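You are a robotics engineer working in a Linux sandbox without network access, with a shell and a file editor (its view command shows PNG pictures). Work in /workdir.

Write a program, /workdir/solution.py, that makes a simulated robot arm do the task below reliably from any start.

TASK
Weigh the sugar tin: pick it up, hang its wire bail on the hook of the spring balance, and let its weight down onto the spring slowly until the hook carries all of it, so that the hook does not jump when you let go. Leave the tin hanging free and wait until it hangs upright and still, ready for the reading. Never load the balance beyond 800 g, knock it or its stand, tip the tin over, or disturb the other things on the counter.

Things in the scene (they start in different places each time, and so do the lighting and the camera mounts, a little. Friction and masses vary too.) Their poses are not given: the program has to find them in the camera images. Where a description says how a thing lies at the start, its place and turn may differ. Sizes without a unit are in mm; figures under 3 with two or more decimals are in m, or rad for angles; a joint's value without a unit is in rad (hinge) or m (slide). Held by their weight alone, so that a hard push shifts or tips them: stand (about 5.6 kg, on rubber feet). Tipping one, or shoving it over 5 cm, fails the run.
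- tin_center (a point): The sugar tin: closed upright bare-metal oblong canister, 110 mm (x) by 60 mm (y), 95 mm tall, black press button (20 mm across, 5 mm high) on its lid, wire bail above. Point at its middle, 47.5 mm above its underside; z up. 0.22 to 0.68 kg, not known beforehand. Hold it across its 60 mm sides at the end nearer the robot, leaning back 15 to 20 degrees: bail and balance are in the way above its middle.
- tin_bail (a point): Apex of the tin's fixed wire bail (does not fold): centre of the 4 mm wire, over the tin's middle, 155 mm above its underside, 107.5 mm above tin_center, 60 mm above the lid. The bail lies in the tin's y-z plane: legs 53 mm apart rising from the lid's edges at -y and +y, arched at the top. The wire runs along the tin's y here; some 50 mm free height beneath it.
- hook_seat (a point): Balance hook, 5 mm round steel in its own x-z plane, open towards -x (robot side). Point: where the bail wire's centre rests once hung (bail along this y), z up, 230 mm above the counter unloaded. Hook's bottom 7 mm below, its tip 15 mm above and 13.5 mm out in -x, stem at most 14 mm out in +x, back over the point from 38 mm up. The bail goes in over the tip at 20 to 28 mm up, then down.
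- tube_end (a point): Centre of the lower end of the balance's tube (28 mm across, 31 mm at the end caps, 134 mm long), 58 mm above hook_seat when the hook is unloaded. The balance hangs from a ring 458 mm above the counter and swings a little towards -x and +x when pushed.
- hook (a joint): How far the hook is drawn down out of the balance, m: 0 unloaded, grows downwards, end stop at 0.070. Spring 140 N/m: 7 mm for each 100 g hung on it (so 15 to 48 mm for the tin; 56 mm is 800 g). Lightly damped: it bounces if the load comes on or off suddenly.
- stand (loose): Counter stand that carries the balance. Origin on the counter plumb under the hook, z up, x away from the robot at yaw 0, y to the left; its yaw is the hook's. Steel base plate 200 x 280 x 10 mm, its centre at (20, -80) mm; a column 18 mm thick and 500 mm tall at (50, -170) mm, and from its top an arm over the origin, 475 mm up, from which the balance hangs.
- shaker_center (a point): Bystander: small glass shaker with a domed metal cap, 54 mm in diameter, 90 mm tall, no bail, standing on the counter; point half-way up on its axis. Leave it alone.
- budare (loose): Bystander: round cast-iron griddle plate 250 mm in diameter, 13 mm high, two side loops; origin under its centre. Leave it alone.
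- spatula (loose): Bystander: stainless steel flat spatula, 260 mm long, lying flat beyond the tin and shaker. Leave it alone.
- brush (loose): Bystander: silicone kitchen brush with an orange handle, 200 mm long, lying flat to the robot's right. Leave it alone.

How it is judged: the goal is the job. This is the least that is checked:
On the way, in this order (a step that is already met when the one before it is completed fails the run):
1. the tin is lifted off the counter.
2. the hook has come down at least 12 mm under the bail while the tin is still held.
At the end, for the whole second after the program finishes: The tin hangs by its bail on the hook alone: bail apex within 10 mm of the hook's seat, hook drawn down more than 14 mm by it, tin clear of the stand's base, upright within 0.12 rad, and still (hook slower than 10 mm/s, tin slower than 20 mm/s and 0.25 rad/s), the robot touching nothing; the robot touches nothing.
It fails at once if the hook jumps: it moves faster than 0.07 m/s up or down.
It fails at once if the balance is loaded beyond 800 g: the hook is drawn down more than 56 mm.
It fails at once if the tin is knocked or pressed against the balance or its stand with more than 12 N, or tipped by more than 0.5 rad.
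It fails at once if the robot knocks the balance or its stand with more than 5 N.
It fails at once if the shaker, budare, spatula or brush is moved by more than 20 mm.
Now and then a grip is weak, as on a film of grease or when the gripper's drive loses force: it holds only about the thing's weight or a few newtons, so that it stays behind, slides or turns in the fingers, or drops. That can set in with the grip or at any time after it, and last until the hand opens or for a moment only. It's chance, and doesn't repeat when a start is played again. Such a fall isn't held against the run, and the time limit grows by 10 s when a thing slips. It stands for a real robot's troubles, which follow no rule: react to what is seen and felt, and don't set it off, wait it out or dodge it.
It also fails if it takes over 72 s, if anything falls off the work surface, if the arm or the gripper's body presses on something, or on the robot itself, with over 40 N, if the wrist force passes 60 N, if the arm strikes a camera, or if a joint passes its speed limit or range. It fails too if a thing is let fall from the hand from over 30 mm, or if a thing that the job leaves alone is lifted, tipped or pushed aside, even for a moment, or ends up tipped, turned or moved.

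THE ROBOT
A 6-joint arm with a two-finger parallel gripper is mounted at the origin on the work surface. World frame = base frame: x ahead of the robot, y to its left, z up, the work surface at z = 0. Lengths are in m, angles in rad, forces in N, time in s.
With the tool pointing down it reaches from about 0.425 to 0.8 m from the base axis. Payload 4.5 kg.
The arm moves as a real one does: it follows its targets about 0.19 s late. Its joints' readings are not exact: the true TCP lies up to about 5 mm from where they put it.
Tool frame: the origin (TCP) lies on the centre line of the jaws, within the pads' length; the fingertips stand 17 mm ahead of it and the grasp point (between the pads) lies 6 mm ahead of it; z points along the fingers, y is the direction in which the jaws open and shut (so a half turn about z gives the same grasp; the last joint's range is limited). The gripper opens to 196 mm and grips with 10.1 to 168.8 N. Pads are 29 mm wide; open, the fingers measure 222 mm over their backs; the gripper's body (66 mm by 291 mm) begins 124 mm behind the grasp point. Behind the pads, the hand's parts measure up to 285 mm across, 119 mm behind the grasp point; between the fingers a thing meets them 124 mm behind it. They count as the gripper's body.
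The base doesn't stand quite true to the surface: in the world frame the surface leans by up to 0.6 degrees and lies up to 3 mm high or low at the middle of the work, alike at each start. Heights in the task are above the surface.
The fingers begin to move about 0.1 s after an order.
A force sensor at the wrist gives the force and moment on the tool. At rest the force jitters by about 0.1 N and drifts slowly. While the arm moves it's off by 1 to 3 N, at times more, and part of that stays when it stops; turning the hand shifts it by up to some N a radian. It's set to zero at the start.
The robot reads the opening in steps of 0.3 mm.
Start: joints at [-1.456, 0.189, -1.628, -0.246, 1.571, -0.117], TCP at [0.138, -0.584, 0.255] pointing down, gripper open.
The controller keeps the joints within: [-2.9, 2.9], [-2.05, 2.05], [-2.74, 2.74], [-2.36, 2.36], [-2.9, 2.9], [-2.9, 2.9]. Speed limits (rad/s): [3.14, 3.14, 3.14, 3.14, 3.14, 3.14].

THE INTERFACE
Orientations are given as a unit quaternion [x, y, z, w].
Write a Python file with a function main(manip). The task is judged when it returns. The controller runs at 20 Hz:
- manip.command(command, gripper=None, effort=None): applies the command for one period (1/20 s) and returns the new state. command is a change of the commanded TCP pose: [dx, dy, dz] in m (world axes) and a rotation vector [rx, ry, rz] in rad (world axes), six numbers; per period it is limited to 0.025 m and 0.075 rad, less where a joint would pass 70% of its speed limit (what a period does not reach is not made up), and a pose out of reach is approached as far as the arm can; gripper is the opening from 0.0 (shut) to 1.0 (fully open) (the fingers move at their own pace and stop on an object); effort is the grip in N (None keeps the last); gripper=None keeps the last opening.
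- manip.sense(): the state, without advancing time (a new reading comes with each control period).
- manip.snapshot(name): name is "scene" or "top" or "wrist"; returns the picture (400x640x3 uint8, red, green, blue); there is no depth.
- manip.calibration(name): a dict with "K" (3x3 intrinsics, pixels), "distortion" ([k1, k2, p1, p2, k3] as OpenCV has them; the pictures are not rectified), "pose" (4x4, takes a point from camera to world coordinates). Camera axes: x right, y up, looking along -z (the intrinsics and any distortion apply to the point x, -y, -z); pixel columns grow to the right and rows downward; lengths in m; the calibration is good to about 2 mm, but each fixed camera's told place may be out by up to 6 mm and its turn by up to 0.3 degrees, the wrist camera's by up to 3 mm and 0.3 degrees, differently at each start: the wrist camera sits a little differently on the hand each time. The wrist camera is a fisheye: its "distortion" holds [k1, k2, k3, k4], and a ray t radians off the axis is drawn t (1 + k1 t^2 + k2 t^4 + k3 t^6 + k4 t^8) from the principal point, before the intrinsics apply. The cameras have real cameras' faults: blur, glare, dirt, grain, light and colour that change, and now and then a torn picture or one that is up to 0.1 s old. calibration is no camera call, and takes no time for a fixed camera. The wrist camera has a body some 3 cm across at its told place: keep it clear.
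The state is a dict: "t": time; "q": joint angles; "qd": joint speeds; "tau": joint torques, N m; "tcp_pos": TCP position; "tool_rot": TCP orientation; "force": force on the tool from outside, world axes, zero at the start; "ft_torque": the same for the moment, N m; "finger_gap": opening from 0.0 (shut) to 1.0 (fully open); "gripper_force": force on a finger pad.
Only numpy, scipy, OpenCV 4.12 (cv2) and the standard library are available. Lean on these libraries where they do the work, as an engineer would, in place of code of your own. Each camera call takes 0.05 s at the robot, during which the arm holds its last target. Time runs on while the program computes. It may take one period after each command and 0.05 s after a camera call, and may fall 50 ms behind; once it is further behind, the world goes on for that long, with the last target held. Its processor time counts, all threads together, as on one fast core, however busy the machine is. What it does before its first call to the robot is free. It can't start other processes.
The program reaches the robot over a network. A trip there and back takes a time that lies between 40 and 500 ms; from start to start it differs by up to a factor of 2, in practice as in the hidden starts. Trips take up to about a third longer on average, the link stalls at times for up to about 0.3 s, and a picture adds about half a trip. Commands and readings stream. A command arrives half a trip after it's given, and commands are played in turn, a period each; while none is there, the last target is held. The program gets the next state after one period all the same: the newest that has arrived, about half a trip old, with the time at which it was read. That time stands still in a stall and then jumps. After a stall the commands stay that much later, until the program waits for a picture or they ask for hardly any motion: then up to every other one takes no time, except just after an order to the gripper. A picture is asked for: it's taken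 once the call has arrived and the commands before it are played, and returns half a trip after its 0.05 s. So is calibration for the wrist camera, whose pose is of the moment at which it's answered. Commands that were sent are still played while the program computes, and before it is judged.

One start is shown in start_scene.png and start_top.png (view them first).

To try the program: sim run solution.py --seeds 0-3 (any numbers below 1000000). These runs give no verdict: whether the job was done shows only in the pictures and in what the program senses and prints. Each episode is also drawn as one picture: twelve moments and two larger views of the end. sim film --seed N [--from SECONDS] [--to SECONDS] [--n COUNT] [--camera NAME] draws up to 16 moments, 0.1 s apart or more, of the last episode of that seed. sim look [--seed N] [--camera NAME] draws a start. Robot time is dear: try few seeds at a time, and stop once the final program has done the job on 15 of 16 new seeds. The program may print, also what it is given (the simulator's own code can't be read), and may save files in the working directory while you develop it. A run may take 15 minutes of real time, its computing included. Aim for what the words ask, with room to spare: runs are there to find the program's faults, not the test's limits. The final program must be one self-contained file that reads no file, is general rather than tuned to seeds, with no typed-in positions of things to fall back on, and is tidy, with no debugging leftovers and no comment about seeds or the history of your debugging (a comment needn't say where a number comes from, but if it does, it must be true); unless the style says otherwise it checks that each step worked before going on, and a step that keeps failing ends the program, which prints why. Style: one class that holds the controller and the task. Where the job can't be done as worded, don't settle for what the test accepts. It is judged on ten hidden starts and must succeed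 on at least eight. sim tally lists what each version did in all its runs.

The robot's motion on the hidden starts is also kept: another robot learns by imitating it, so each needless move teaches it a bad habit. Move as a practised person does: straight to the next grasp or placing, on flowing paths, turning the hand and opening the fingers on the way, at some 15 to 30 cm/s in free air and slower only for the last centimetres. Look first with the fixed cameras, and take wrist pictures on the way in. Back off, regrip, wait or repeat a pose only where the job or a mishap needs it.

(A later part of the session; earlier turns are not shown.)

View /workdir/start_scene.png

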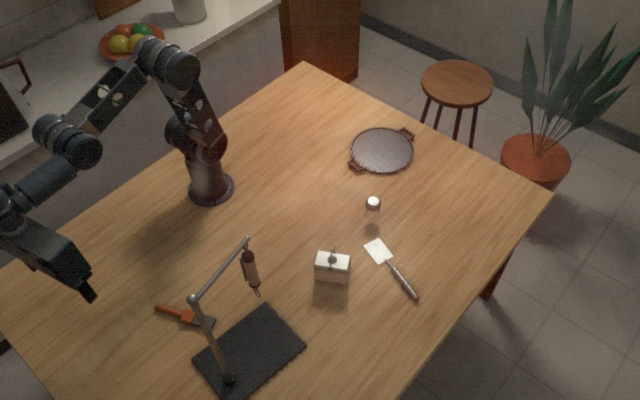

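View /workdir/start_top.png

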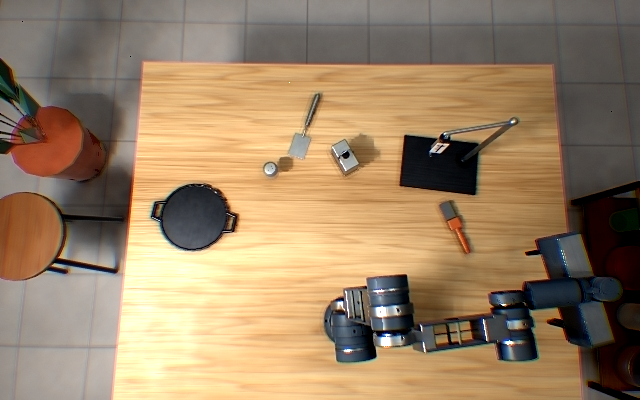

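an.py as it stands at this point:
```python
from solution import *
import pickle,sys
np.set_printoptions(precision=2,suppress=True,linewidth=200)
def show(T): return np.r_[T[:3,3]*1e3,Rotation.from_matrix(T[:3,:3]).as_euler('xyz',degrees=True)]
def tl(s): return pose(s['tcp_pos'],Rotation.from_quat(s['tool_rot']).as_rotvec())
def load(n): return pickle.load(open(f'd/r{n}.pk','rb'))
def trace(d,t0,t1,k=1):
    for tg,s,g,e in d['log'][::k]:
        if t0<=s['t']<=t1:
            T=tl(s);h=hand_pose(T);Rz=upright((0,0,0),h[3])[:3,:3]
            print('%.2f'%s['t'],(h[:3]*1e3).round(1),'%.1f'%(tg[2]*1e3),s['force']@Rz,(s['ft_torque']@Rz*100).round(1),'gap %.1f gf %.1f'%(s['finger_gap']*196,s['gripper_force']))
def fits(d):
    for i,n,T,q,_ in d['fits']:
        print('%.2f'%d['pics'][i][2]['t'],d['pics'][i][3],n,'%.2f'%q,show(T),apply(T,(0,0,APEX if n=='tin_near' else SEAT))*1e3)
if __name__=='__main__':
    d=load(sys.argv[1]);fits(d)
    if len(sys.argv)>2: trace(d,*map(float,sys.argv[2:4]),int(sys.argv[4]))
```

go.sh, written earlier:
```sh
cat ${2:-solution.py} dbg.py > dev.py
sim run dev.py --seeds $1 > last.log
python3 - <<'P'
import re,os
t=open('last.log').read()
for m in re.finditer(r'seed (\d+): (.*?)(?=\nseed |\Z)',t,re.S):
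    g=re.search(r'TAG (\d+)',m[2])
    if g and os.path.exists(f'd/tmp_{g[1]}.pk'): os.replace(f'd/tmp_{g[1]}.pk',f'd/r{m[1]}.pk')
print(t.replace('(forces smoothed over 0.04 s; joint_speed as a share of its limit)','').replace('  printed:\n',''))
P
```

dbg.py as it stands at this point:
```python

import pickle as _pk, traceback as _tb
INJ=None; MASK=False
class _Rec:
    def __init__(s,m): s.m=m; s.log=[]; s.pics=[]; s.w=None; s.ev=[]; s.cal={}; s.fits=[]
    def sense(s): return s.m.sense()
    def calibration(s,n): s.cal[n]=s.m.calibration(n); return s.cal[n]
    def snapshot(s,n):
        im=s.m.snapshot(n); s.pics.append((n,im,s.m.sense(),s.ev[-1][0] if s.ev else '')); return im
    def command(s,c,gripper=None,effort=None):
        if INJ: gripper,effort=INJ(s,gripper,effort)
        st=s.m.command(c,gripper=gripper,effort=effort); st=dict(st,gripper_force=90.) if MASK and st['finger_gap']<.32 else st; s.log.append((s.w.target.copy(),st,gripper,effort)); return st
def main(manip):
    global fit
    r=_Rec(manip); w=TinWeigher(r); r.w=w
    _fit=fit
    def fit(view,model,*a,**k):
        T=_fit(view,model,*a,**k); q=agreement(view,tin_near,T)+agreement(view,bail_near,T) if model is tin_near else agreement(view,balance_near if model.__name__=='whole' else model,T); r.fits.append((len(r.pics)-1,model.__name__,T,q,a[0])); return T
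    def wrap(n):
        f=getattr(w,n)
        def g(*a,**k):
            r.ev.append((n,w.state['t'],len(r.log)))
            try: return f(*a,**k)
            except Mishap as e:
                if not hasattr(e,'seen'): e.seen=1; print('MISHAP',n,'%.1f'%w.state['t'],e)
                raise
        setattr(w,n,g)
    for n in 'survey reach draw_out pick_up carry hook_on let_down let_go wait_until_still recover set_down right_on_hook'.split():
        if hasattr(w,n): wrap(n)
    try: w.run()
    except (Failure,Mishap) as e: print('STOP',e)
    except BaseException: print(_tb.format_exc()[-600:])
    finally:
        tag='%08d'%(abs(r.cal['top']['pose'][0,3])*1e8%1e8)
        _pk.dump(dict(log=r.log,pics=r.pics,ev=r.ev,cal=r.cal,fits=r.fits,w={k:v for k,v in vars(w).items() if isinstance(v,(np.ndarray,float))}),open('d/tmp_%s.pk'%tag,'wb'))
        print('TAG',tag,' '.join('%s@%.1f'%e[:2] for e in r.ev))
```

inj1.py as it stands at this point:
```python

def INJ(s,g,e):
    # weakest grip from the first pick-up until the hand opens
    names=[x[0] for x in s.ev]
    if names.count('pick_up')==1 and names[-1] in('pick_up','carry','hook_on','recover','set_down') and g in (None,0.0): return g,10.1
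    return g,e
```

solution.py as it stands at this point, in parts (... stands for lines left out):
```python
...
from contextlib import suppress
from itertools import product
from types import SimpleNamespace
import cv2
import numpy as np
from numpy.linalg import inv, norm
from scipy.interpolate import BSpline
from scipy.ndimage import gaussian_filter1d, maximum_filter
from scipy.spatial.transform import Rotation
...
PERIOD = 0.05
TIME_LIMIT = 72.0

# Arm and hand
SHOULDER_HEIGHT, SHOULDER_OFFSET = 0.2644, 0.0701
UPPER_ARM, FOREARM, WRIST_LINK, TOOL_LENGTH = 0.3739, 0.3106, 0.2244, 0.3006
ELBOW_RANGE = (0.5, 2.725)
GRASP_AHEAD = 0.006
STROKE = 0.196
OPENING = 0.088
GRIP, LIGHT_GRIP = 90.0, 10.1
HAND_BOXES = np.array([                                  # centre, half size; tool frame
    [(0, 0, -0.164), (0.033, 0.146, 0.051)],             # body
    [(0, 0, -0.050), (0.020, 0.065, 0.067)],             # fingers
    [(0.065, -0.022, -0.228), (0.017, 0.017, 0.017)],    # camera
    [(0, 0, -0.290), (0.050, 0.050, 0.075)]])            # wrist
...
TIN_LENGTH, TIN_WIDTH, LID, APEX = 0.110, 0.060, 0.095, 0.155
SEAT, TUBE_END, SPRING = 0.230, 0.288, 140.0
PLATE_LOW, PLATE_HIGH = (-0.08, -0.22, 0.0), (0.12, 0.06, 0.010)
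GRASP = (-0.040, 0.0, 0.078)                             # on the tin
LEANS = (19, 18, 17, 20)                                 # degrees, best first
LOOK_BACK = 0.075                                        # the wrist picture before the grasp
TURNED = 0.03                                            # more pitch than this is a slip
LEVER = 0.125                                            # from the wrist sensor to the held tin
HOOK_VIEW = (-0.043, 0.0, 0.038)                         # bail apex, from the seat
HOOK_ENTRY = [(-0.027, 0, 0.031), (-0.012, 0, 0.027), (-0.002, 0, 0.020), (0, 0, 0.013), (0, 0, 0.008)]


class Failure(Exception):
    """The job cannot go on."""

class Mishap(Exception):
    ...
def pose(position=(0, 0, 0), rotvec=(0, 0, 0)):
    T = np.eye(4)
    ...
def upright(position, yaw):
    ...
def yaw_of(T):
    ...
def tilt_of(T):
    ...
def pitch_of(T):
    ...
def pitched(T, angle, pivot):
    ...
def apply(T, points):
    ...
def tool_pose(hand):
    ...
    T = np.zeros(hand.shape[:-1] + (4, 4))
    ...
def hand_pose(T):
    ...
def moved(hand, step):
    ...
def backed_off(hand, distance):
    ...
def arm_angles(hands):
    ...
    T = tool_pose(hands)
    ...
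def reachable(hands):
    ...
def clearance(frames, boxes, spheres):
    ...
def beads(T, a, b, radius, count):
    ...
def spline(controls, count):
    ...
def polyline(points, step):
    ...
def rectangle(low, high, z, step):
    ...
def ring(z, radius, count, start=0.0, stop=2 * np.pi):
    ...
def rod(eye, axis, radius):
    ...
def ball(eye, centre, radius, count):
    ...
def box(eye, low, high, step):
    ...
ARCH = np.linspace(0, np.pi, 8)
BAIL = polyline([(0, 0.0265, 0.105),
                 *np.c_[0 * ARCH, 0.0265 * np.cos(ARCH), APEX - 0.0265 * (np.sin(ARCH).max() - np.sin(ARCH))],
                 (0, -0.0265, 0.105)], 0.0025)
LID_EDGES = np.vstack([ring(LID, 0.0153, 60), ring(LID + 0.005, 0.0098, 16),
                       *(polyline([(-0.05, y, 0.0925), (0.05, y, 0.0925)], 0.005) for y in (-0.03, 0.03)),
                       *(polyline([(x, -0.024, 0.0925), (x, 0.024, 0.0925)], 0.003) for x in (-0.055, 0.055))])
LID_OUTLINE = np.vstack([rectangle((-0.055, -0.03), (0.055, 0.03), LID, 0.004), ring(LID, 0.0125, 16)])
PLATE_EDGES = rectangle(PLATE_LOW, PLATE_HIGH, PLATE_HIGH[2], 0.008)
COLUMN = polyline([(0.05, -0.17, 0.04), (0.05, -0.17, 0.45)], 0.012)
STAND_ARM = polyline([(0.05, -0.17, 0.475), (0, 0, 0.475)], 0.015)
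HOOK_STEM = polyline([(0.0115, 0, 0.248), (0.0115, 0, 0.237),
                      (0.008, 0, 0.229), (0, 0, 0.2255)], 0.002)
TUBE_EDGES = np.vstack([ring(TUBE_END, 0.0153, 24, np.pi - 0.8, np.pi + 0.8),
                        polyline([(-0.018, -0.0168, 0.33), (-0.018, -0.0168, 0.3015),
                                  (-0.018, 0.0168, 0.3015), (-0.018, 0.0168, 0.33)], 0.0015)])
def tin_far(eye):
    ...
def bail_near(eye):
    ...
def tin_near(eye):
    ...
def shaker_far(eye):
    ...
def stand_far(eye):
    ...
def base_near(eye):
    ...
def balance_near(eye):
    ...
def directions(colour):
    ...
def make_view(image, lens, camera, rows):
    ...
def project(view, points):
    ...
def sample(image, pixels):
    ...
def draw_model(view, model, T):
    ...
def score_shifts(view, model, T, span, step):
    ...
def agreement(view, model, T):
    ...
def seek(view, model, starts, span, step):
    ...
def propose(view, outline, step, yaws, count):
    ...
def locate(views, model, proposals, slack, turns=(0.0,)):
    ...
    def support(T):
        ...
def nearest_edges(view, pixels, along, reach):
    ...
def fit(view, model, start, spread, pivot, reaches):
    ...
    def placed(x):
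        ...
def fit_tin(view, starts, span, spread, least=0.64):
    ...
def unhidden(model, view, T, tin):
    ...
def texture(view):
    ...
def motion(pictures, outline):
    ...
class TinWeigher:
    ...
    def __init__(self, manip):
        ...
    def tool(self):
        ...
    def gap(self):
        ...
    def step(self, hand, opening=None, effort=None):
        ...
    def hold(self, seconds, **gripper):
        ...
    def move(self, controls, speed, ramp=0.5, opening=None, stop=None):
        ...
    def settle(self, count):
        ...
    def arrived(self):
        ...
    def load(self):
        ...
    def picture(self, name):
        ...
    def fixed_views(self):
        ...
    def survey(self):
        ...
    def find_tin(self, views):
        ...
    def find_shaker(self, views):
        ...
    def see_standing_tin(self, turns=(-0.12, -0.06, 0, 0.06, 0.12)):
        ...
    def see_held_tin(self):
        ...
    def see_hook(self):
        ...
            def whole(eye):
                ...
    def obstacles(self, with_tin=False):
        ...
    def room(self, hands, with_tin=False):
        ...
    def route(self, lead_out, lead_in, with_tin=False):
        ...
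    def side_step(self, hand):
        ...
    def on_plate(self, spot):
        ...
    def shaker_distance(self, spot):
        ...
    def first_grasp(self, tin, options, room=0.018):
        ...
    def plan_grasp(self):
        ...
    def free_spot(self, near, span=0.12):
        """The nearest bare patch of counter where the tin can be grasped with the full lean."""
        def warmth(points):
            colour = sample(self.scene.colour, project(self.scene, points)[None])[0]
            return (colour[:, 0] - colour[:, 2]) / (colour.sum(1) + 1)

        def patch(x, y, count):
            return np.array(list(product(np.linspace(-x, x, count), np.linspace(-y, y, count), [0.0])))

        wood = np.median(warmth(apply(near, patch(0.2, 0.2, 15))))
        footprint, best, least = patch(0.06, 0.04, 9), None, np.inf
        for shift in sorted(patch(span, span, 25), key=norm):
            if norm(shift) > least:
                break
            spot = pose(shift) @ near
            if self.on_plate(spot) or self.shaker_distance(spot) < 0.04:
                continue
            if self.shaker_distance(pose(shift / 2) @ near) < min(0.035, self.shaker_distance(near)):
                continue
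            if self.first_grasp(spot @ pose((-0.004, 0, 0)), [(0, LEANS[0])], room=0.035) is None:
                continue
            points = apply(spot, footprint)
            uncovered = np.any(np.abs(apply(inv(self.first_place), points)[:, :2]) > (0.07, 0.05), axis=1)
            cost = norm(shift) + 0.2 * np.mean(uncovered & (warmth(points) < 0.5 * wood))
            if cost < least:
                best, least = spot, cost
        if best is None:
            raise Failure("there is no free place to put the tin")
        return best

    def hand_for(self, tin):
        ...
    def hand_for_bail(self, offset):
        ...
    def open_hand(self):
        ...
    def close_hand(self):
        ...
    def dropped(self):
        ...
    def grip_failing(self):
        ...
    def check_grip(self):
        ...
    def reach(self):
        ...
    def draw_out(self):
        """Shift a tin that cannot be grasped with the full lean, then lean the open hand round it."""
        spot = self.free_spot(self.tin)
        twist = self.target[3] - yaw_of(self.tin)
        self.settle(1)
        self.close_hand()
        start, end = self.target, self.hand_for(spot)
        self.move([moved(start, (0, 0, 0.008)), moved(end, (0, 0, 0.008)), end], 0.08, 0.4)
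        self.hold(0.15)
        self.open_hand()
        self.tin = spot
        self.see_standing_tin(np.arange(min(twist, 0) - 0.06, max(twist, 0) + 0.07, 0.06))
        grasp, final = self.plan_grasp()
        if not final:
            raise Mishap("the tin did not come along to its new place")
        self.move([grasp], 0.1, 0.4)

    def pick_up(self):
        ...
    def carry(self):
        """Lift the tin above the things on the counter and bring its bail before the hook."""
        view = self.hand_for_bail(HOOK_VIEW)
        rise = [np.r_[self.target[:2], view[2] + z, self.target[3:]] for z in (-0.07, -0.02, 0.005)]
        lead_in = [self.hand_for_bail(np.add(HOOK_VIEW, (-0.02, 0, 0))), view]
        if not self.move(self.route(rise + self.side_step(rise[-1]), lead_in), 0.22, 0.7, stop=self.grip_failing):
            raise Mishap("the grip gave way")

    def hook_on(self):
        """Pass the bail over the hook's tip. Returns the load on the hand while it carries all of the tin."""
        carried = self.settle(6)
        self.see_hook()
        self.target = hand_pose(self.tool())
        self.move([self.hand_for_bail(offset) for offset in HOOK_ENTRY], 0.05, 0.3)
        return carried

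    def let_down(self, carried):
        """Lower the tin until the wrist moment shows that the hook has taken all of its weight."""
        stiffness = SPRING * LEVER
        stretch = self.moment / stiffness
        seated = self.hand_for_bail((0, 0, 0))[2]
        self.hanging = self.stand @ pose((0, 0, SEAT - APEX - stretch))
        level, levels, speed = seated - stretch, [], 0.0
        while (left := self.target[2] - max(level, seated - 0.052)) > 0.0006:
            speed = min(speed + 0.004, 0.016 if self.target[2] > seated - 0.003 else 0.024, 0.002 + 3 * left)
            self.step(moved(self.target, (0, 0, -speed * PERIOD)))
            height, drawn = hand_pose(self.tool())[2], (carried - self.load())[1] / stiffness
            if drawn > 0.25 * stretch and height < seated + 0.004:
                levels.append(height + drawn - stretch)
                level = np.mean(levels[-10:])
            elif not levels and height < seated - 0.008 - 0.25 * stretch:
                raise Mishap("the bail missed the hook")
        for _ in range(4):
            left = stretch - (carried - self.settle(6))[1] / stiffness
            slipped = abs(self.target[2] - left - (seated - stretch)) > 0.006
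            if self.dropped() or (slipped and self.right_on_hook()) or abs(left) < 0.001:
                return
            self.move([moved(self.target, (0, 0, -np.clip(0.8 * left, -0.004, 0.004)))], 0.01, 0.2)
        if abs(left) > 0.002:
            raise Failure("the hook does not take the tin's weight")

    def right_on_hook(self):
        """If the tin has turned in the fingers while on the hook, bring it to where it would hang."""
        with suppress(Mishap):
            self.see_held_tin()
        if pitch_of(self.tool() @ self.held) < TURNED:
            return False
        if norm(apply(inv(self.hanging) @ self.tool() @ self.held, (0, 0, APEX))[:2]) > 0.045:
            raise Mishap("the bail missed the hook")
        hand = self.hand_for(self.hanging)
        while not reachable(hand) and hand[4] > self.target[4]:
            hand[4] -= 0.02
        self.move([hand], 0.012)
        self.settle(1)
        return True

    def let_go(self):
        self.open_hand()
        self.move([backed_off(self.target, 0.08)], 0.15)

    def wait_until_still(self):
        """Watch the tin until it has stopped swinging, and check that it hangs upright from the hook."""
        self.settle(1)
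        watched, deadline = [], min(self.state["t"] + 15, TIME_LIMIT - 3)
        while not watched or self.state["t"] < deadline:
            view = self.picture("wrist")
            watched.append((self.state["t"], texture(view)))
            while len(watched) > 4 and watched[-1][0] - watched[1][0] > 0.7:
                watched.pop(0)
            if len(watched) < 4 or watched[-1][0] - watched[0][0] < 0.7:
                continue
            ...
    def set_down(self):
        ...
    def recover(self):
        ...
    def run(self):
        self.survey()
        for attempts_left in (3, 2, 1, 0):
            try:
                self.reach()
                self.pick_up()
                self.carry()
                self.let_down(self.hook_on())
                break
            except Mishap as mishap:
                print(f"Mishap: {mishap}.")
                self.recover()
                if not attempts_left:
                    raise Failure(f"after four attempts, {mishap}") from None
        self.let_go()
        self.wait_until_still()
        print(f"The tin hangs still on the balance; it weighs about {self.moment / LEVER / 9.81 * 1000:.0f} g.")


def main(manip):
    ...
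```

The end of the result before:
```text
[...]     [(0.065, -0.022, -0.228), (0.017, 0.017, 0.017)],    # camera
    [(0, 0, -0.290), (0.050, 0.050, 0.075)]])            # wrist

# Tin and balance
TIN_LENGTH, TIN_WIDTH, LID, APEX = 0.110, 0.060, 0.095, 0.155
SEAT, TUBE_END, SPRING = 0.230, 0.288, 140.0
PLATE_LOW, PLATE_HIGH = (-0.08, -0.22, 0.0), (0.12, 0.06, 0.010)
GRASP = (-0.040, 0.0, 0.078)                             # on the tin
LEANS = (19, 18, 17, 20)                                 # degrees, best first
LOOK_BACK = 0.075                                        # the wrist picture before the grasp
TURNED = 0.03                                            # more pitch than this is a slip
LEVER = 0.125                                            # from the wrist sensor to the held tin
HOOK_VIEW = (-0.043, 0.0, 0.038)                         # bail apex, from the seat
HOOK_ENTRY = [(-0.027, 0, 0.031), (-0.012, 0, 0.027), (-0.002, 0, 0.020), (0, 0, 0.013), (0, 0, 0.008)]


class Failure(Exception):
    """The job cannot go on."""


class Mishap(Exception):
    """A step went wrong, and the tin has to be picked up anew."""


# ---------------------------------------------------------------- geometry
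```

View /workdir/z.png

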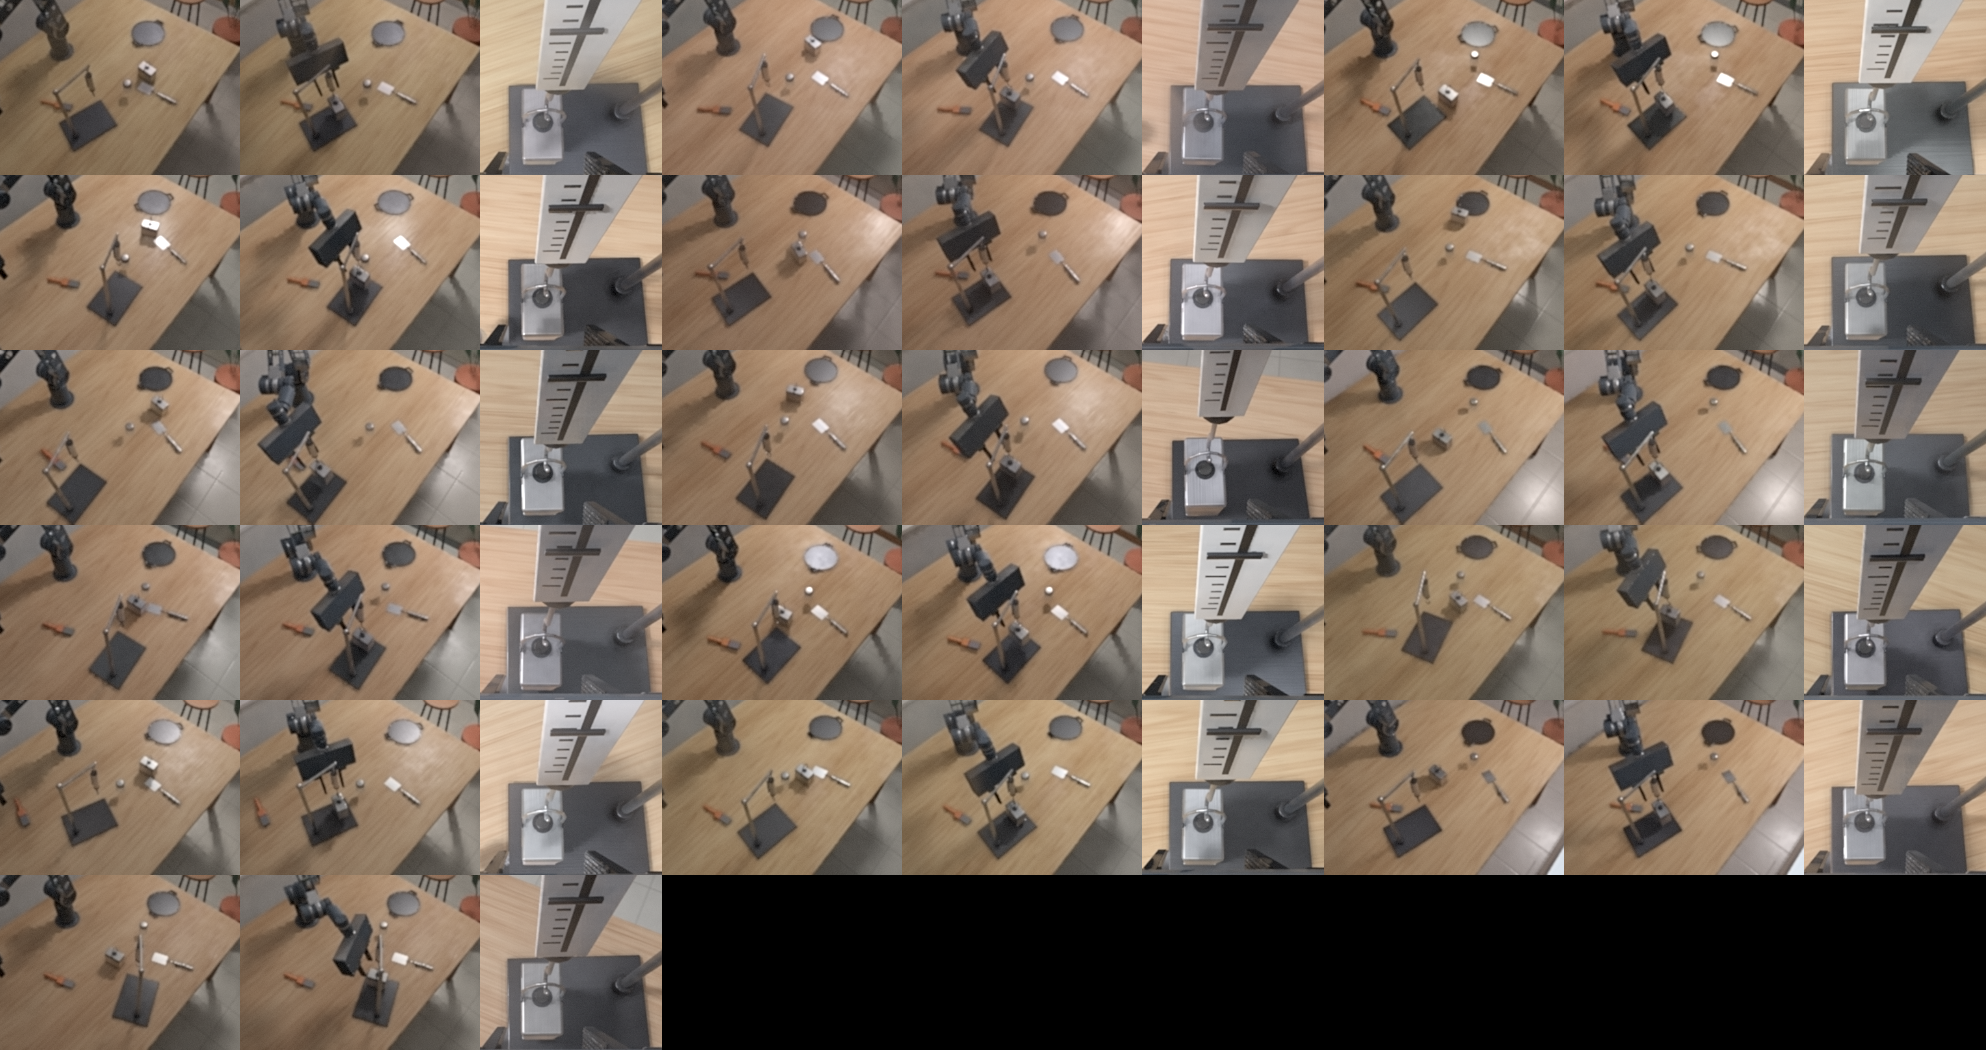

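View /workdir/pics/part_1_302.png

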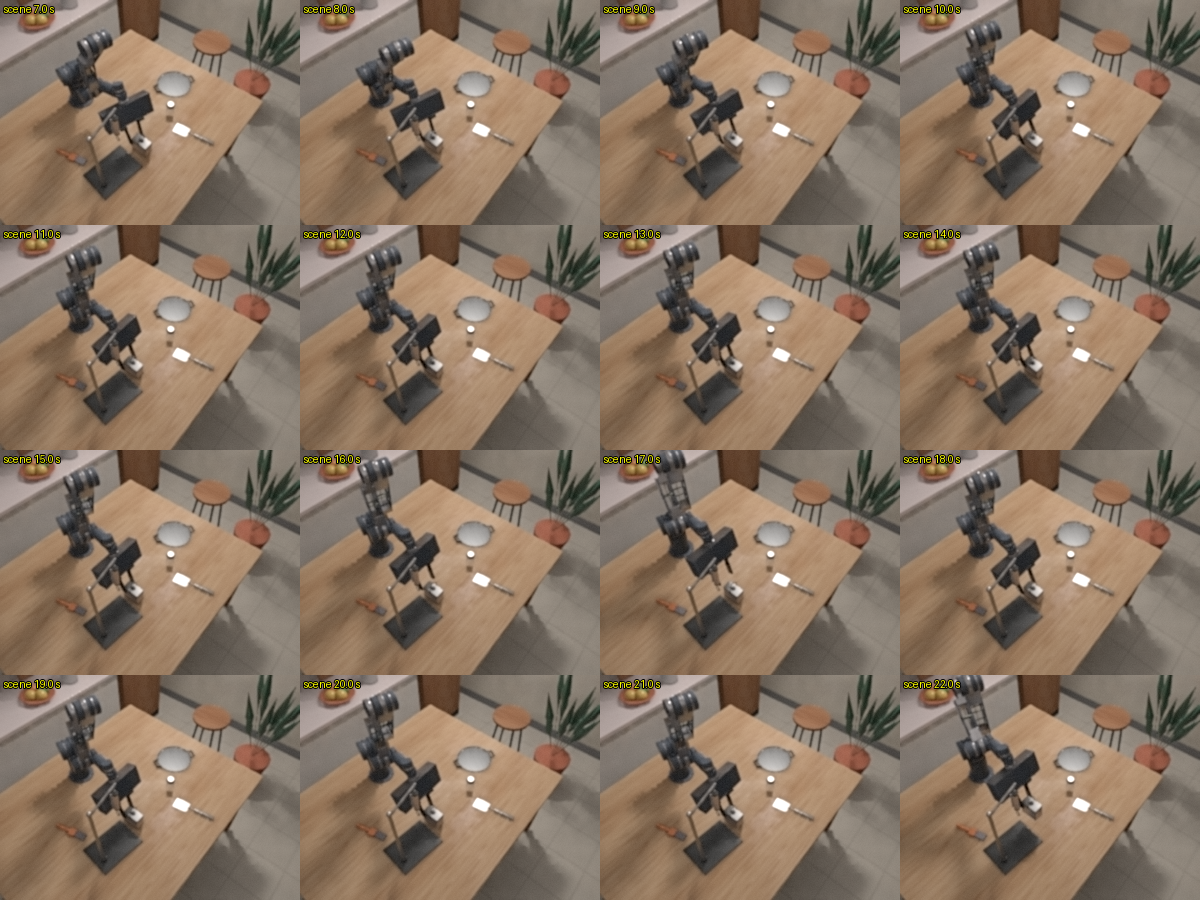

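```bash
cd /workdir; sim tally | cut -c1-190 | head -11; sim film --seed 307 --from 14 --to 25 --n 16 --camera wrist; sim film --seed 313 --from 5 --to 19 --n 16 --camera wrist
```

```text
versions 1-6: 33 runs
version 7, dev.py: 9 runs, on seeds 18,20-27; peak wrist force 7 N, highest fall 0 mm, largest shift of a thing to be left alone 0 mm
version 8, dev.py: 2 runs, on seeds 12,18; peak wrist force 8 N, highest fall 1 mm, largest shift of a thing to be left alone 0 mm
version 9, dev.py: 1 runs, on seeds 24; peak wrist force 13 N, highest fall 0 mm, largest shift of a thing to be left alone 0 mm
version 10, dev.py: 1 runs, on seeds 21; peak wrist force 6 N, highest fall 0 mm, largest shift of a thing to be left alone 0 mm
version 11, dev.py: 1 runs, on seeds 22; peak wrist force 6 N, highest fall 0 mm, largest shift of a thing to be left alone 0 mm
version 12, dev.py: 1 runs, on seeds 26; peak wrist force 4 N, highest fall 4 mm, largest shift of a thing to be left alone 0 mm
version 13, dev.py: 1 runs, on seeds 24; peak wrist force 7 N, highest fall 0 mm, largest shift of a thing to be left alone 0 mm
version 14, dev.py: 8 runs, on seeds 100-107; peak wrist force 8 N, highest fall 0 mm, largest shift of a thing to be left alone 0 mm
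version 15, solution.py: 8 runs, on seeds 200-207; peak wrist force 8 N, highest fall 0 mm, largest shift of a thing to be left alone 0 mm
version 16, dev.py: 1 runs, on seeds 205; peak wrist force 8 N, highest fall 0 mm, largest shift of a thing to be left alone 0 mm
picture: /workdir/pics/part_2_307.png
picture: /workdir/pics/part_3_313.png
```

View /workdir/pics/part_2_307.png

View /workdir/pics/part_3_313.png

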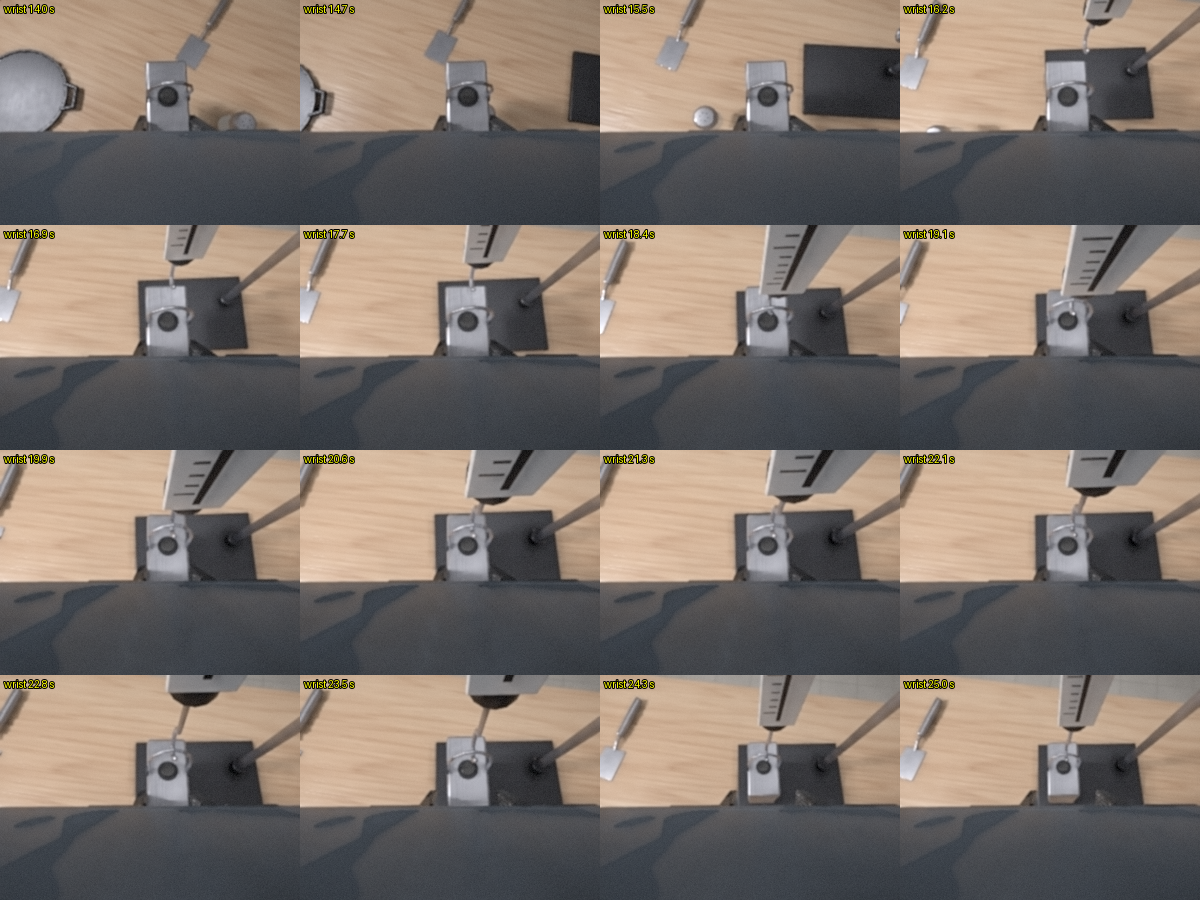

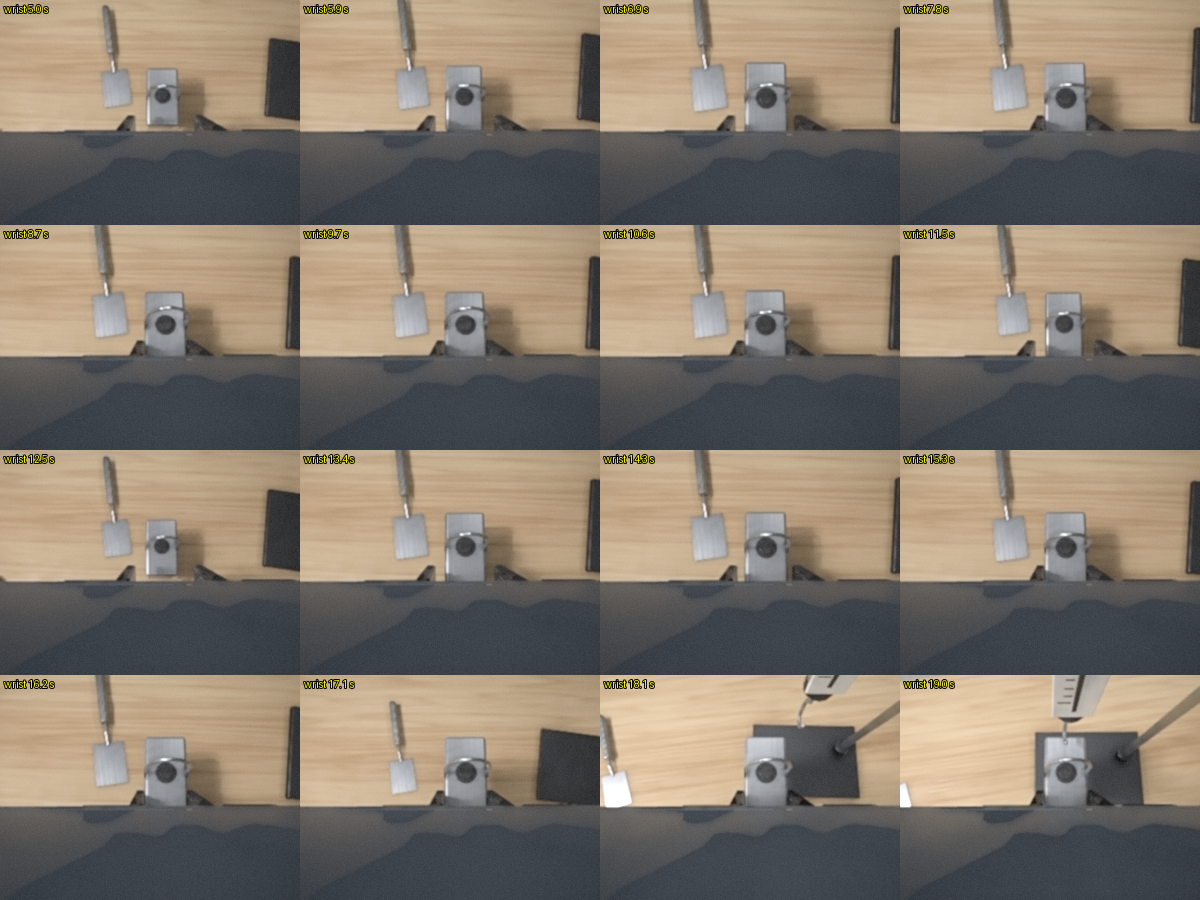

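```bash
cd /workdir; sim film --seed 307 --from 22.9 --to 24.0 --n 12 --camera wrist; python3 - <<'E'
import cv2,subprocess,numpy as np
ims=[]
for s in range(300,316):
    p=subprocess.run(f'sim look --seed {s} --camera top',shell=True,capture_output=True,text=True).stdout.split()[-1]
    im=cv2.resize(cv2.imread(p)[70:270,150:470],None,fx=1.5,fy=1.5);cv2.putText(im,str(s),(5,20),0,.7,(0,0,255),2);ims.append(im)
cv2.imwrite('z.png',np.vstack([np.hstack(ims[r*4:r*4+4]) for r in range(4)]))
E
```

View /workdir/z.png

View /workdir/pics/part_4_307.png

```text
picture: /workdir/pics/part_4_307.png
```

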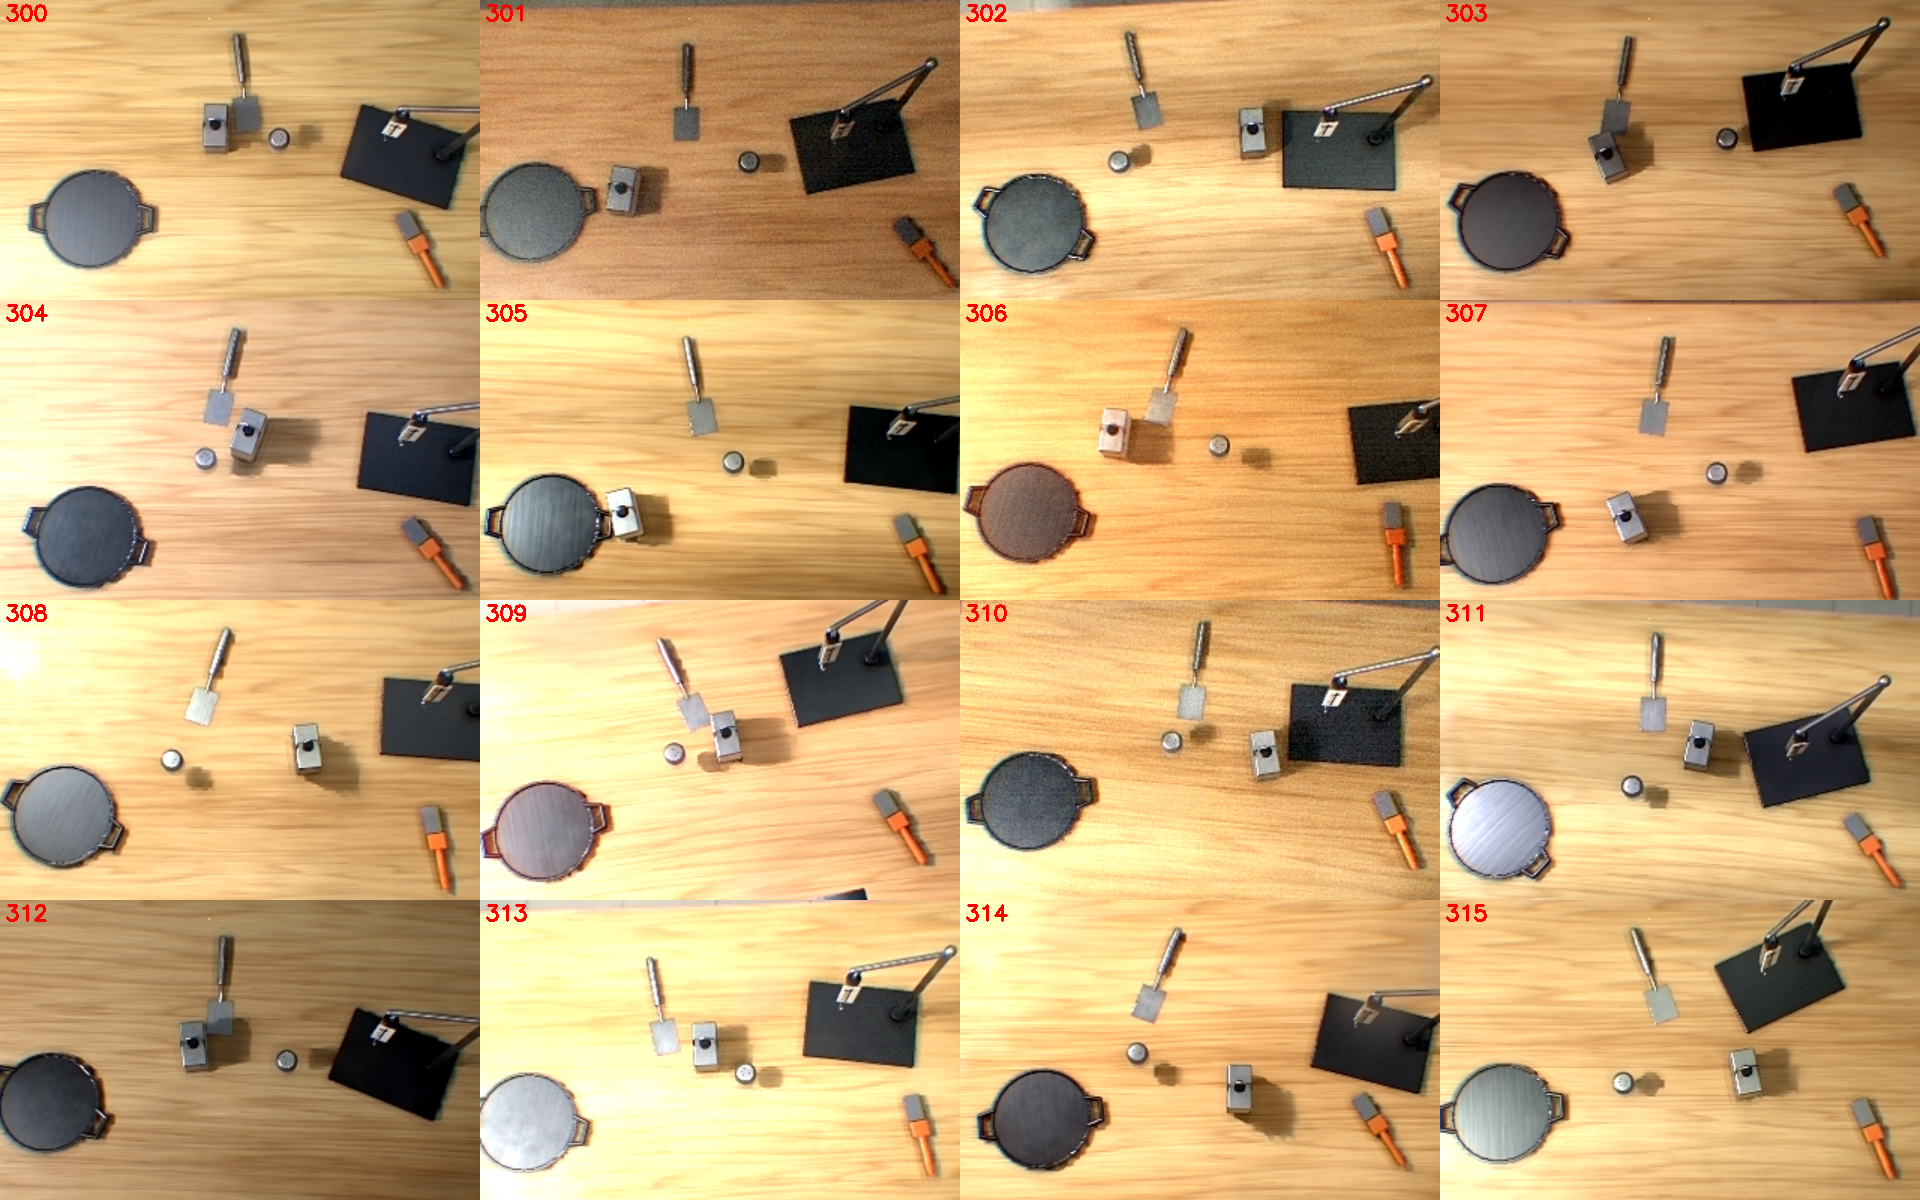

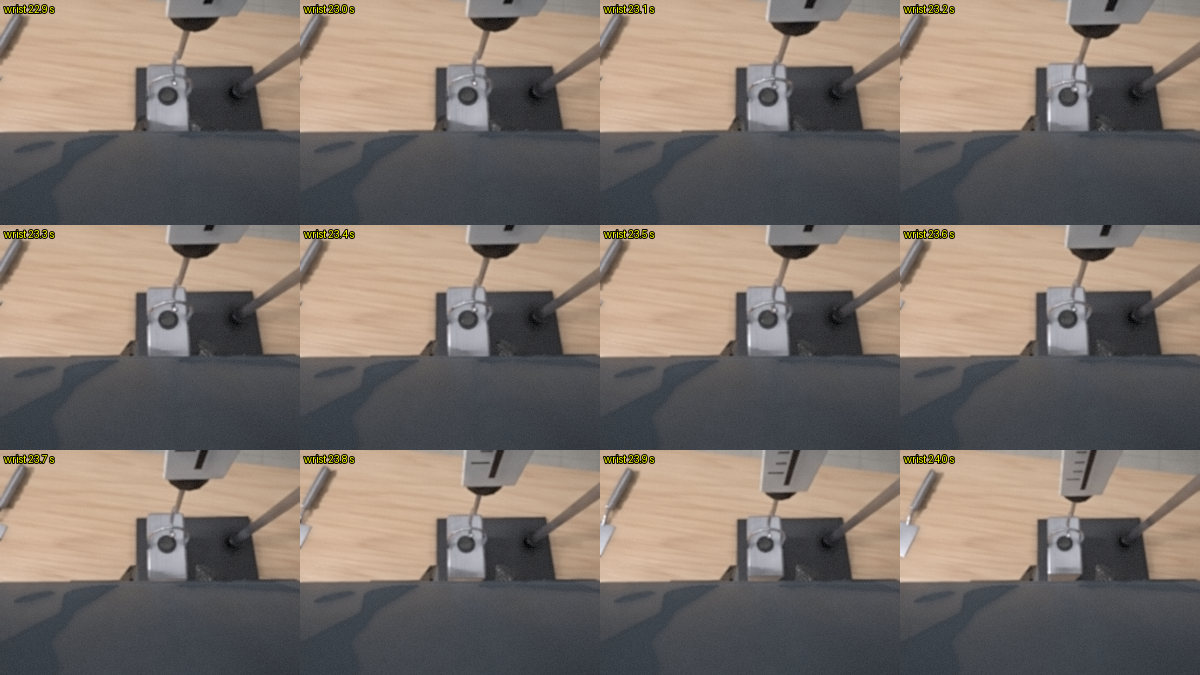

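```bash
cd /workdir; cp solution.py d/v18.py; bash go.sh 305 | head -4; sim tally | tail -1
python3 - <<'E'
s=open('solution.py').read()
def rep(a,b):
    global s
    assert a in s,a
    s=s.replace(a,b)
def between(a,b,new):
    global s
    i=s.index(a);j=s.index(b,i);s=s[:i]+new+s[j:]
rep("STROKE = 0.196","HAND_MOMENT = 2.66                                       # of the hand's own weight, held level\nSTROKE = 0.196")
rep('''        """The nearest bare patch of counter where the tin can be grasped with the full lean."""''','''        """A nearby patch, seen to be bare counter, where the tin can be grasped with the full lean."""''')
between("            points = apply(spot, footprint)","            if cost < least:",'''            points = np.vstack([apply(spot, footprint), apply(pose(shift / 2) @ near, footprint)])
            uncovered = np.any(np.abs(apply(inv(self.first_place), points)[:, :2]) > (0.058, 0.033), axis=1)
            cost = norm(shift) + 0.6 * np.mean(uncovered & (warmth(points) < 0.5 * wood))
''')
rep("patch(0.06, 0.04, 9), None","patch(0.065, 0.045, 13), None")
rep("[moved(start, (0, 0, 0.008)), moved(end, (0, 0, 0.008)), end], 0.08, 0.4)","[moved(start, (0, 0, 0.018)), moved(end, (0, 0, 0.018)), end], 0.09, 0.4)")
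between("    def hook_on","    def let_go",'''    def hook_on(self):
        """Pass the bail over the hook's tip. Returns the wrist moment that the hand would have without the tin."""
        empty = self.settle(6)[1] - self.moment
        self.see_hook()
        self.target = hand_pose(self.tool())
        self.move([self.hand_for_bail(offset) for offset in HOOK_ENTRY], 0.05, 0.3)
        return empty

    def let_down(self, empty):
        """Lower the tin until the wrist moment shows that the hook has taken its weight."""
        stretch = self.moment / STIFFNESS
        seated = self.hand_for_bail((0, 0, 0))[2]
        self.hanging = self.stand @ pose((0, 0, SEAT - APEX - stretch))
        level, levels, speed = seated - stretch, [], 0.0
        while (left := self.target[2] - max(level, seated - 0.052)) > 0.0006:
            speed = min(speed + 0.004, 0.016 if self.target[2] > seated - 0.003 else 0.024, 0.002 + 3 * left)
            self.step(moved(self.target, (0, 0, -speed * PERIOD)))
            height, to_go = hand_pose(self.tool())[2], (self.load()[1] - empty) / STIFFNESS
            if to_go < 0.75 * stretch and height < seated + 0.004:
                levels.append(height - to_go)
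                level = np.mean(levels[-10:])
            elif not levels and height < seated - 0.008 - 0.25 * stretch:
                raise Mishap("the bail missed the hook")

    def hand_over(self, empty):
        """Make sure that the tin is upright under the balance and that the hand carries none of it."""
        lean, moment = self.target[4], self.settle(6)[1]
        for attempt in range(3):
            if self.dropped() or not self.right_on_hook(again=attempt > 0):
                break
            moment = self.settle(6)[1]
        empty += HAND_MOMENT * (np.sin(self.target[4]) - np.sin(lean))
        for _ in range(4):
            if self.dropped() or abs(moment - empty) < 0.001 * STIFFNESS:
                return
            drop = np.clip(0.8 * (moment - empty) / STIFFNESS, -0.004, 0.004)
            self.move([moved(self.target, (0, 0, -drop))], 0.01, 0.2)
            moment = self.settle(6)[1]
        if abs(moment - empty) > 0.002 * STIFFNESS:
            raise Failure("the hook does not take the tin's weight")

    def right_on_hook(self, again):
        """If the tin has turned in the fingers, bring it to where it would hang. Returns whether it had to."""
        with suppress(Mishap):
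            self.see_held_tin()
        tin = self.tool() @ self.held
        aside = norm(apply(inv(self.hanging) @ tin, (0, 0, APEX))[:2])
        if pitch_of(tin) < TURNED and not (again and aside > 0.003):
            return False
        if aside > 0.045:
            raise Mishap("the bail missed the hook")
        hand = self.hand_for(self.hanging)
        while not reachable(hand) and hand[4] > self.target[4]:
            hand[4] -= 0.02
        self.move([hand], 0.012)
        return True

''')
rep("HOOK_VIEW = (","STIFFNESS = SPRING * LEVER                               # wrist moment per metre of hook travel\nHOOK_VIEW = (")
rep("                self.let_down(self.hook_on())\n","                empty = self.hook_on()\n                self.let_down(empty)\n                self.hand_over(empty)\n")
open('solution.py','w').write(s)
s=open('dbg.py').read().replace("let_down let_go","let_down hand_over let_go");open('dbg.py','w').write(s)
open('inj7.py','w').write('''
MASK=True
def INJ(s,g,e):
    ev=[x for x in s.ev if x[0]=='let_down']
    if len(ev)==1:
        k=len(s.log)-ev[0][2]
        if 0<=k<9: return 0.0,10.1
        if k==9: return 0.0,90.
    return g,e
''')
E
bash go.sh 305 | head -4; sim tally | tail -1; python3 an.py 305;  python3 st.py 305; bash go.sh 22,104 inj7.py | grep -v drawn; python3 an.py 22; python3 an.py 104; python3 st.py 22 104
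```

```text
seed 305: ran (22.94 s, 0.99 s of it while the program computed)
  peaks : {'wrist_N': 7.13, 'joint_speed': 0.4}
    The tin hangs still on the balance; it weighs about 610 g.
    TAG 17394559 survey@0.0 reach@0.3 pick_up@6.7 carry@9.0 hook_on@12.9 let_down@15.5 let_go@18.9 wait_until_still@20.2
version 19, dev.py: 1 runs, on seeds 305; peak wrist force 7 N, highest fall 0 mm, largest shift of a thing to be left alone 0 mm
seed 305: ran (23.06 s, 1.05 s of it while the program computed)
  peaks : {'wrist_N': 7.14, 'joint_speed': 0.4}
    The tin hangs still on the balance; it weighs about 610 g.
    TAG 17394559 survey@0.0 reach@0.3 pick_up@6.7 carry@8.9 hook_on@12.9 let_down@15.5 hand_over@18.3 right_on_hook@18.9 let_go@19.1 wait_until_still@20.4
The program as it stands hasn't run.
5.42 reach tin_near 0.97 [376.5  338.7   -6.2    0.01  -0.72  17.27] [374.64 338.1  148.79]
8.93 pick_up tin_near 0.94 [376.89 337.25   5.45  -0.03  -0.34  18.04] [375.98 337.05 160.44]
13.82 hook_on tin_near 0.94 [ 508.53 -257.68  115.46   -0.01   -1.38   -5.12] [ 504.82 -257.32  270.41]
13.82 hook_on <lambda> 0.86 [ 554.29 -267.15    1.53    0.04   -0.17   -4.13] [ 553.61 -267.28  231.53]
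13.82 hook_on whole 0.65 [ 554.41 -266.62    2.31   -0.05    0.06   -4.42] [ 554.66 -266.42  232.31]
19.07 right_on_hook tin_near 0.88 [ 558.32 -266.7    34.14    0.05   -1.36   -4.44] [ 554.65 -266.55  189.09]
21.68 wait_until_still tin_near 0.91 [ 557.   -267.39   36.85   -0.55   -1.94   -4.99] [ 551.91 -265.46  191.76]
305 found tin_:0.97 tin_:0.94 tin_:0.94 <lam:0.86 whol:0.65 tin_:0.88 tin_:0.91 | pitch [-0.7, -0.3, -1.4, -1.4, -1.9]
   W 0.00 m/L 5.99  contact-seated -1.0 mm lever 0.124 ext 42.3 mm (=5.93 N) dF 5.87 | release dF [0.02 1.7  0.02] dM/L [2.48 0.06 1.71] maxbend 2.693
seed 22: ran (20.68 s, 1.1 s of it while the program computed)
  peaks : {'wrist_N': 5.41, 'joint_speed': 0.38}
    The tin hangs still on the balance; it weighs about 430 g.
    TAG 14508064 survey@0.0 reach@0.3 pick_up@5.8 carry@8.5 hook_on@11.4 let_down@13.8 hand_over@15.9 right_on_hook@16.5 let_go@16.7 wait_until_still@18.0
seed 104: ran (22.48 s, 1.18 s of it while the program computed)
  peaks : {'wrist_N': 5.82, 'joint_speed': 0.27}
    The tin hangs still on the balance; it weighs about 462 g.
    TAG 17414463 survey@0.0 reach@0.3 pick_up@5.9 carry@8.1 hook_on@10.5 let_down@12.8 hand_over@14.7 right_on_hook@15.3 right_on_hook@17.5 let_go@18.6 wait_until_still@19.8
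2 run

4.59 reach tin_near 1.10 [527.1  105.5   -2.08  -0.05  -0.15  22.05] [526.66 105.47 152.92]
8.53 pick_up tin_near 1.15 [527.92 105.02  10.08  -0.07  -0.87  22.46] [525.67 104.28 165.07]
12.13 hook_on tin_near 1.17 [ 452.13 -184.19  114.78   -0.08   -1.43   11.14] [ 448.28 -184.72  269.73]
12.13 hook_on <lambda> 0.85 [ 495.66 -171.41    1.99   -0.05   -0.28   11.5 ] [ 494.5  -171.46  231.98]
12.13 hook_on whole 0.64 [ 496.12 -171.1     1.64   -0.25   -0.12   11.21] [ 495.45 -170.21  231.64]
16.66 right_on_hook tin_near 1.14 [ 497.56 -170.33   47.56   -0.15    0.1    10.84] [ 497.74 -169.89  202.56]
19.30 wait_until_still tin_near 1.09 [ 496.9  -170.6    48.96   -0.35   -1.22   11.42] [ 493.48 -170.33  203.92]
4.69 reach tin_near 0.96 [591.3  134.03  -0.33  -0.1   -0.6    5.25] [589.66 134.16 154.66]
8.09 pick_up tin_near 0.92 [592.03 133.87   9.52   0.01  -0.78   5.2 ] [589.94 133.64 164.51]
11.22 hook_on tin_near 0.99 [ 533.52 -118.25  113.02    0.     -1.2    -8.03] [ 530.3  -117.81  267.98]
11.22 hook_on <lambda> 0.83 [ 577.56 -118.76    2.67    0.05   -0.21   -8.58] [ 576.7  -118.83  232.67]
11.22 hook_on whole 0.67 [ 577.99 -118.56    2.64   -0.12   -0.03   -8.83] [ 577.96 -118.07  232.64]
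15.42 right_on_hook tin_near 1.05 [ 567.48 -115.79   50.88   -0.18    8.33   -8.81] [ 589.75 -118.75  204.24]
17.66 right_on_hook tin_near 1.06 [ 575.93 -118.     45.92   -0.09    1.11   -8.78] [ 578.94 -118.22  200.89]
21.11 wait_until_still tin_near 1.12 [ 579.22 -120.52   45.83   -1.27   -1.01   -9.24] [ 577.09 -116.69  200.77]
22 found tin_:1.10 tin_:1.15 tin_:1.17 <lam:0.85 whol:0.64 tin_:1.14 tin_:1.09 | pitch [-0.2, -0.9, -1.4, 0.1, -1.2]
   W 0.00 m/L 4.22  contact-seated 3.1 mm lever 0.121 ext 30.4 mm (=4.26 N) dF 4.02 | release dF [0.09 0.3  0.04] dM/L [0.31 0.   0.21] maxbend 2.659
104 found tin_:0.96 tin_:0.92 tin_:0.99 <lam:0.83 whol:0.67 tin_:1.05 tin_:1.06 tin_:1.12 | pitch [-0.6, -0.8, -1.2, 8.3, 1.1, -1.0]
   W 0.00 m/L 4.53  contact-seated 968.2 mm lever 0.003 ext 1000.1 mm (=140.01 N) dF 4.27 | release dF [-0.06 -0.37  0.15] dM/L [-0.72  0.1  -0.76] maxbend 2.595
```

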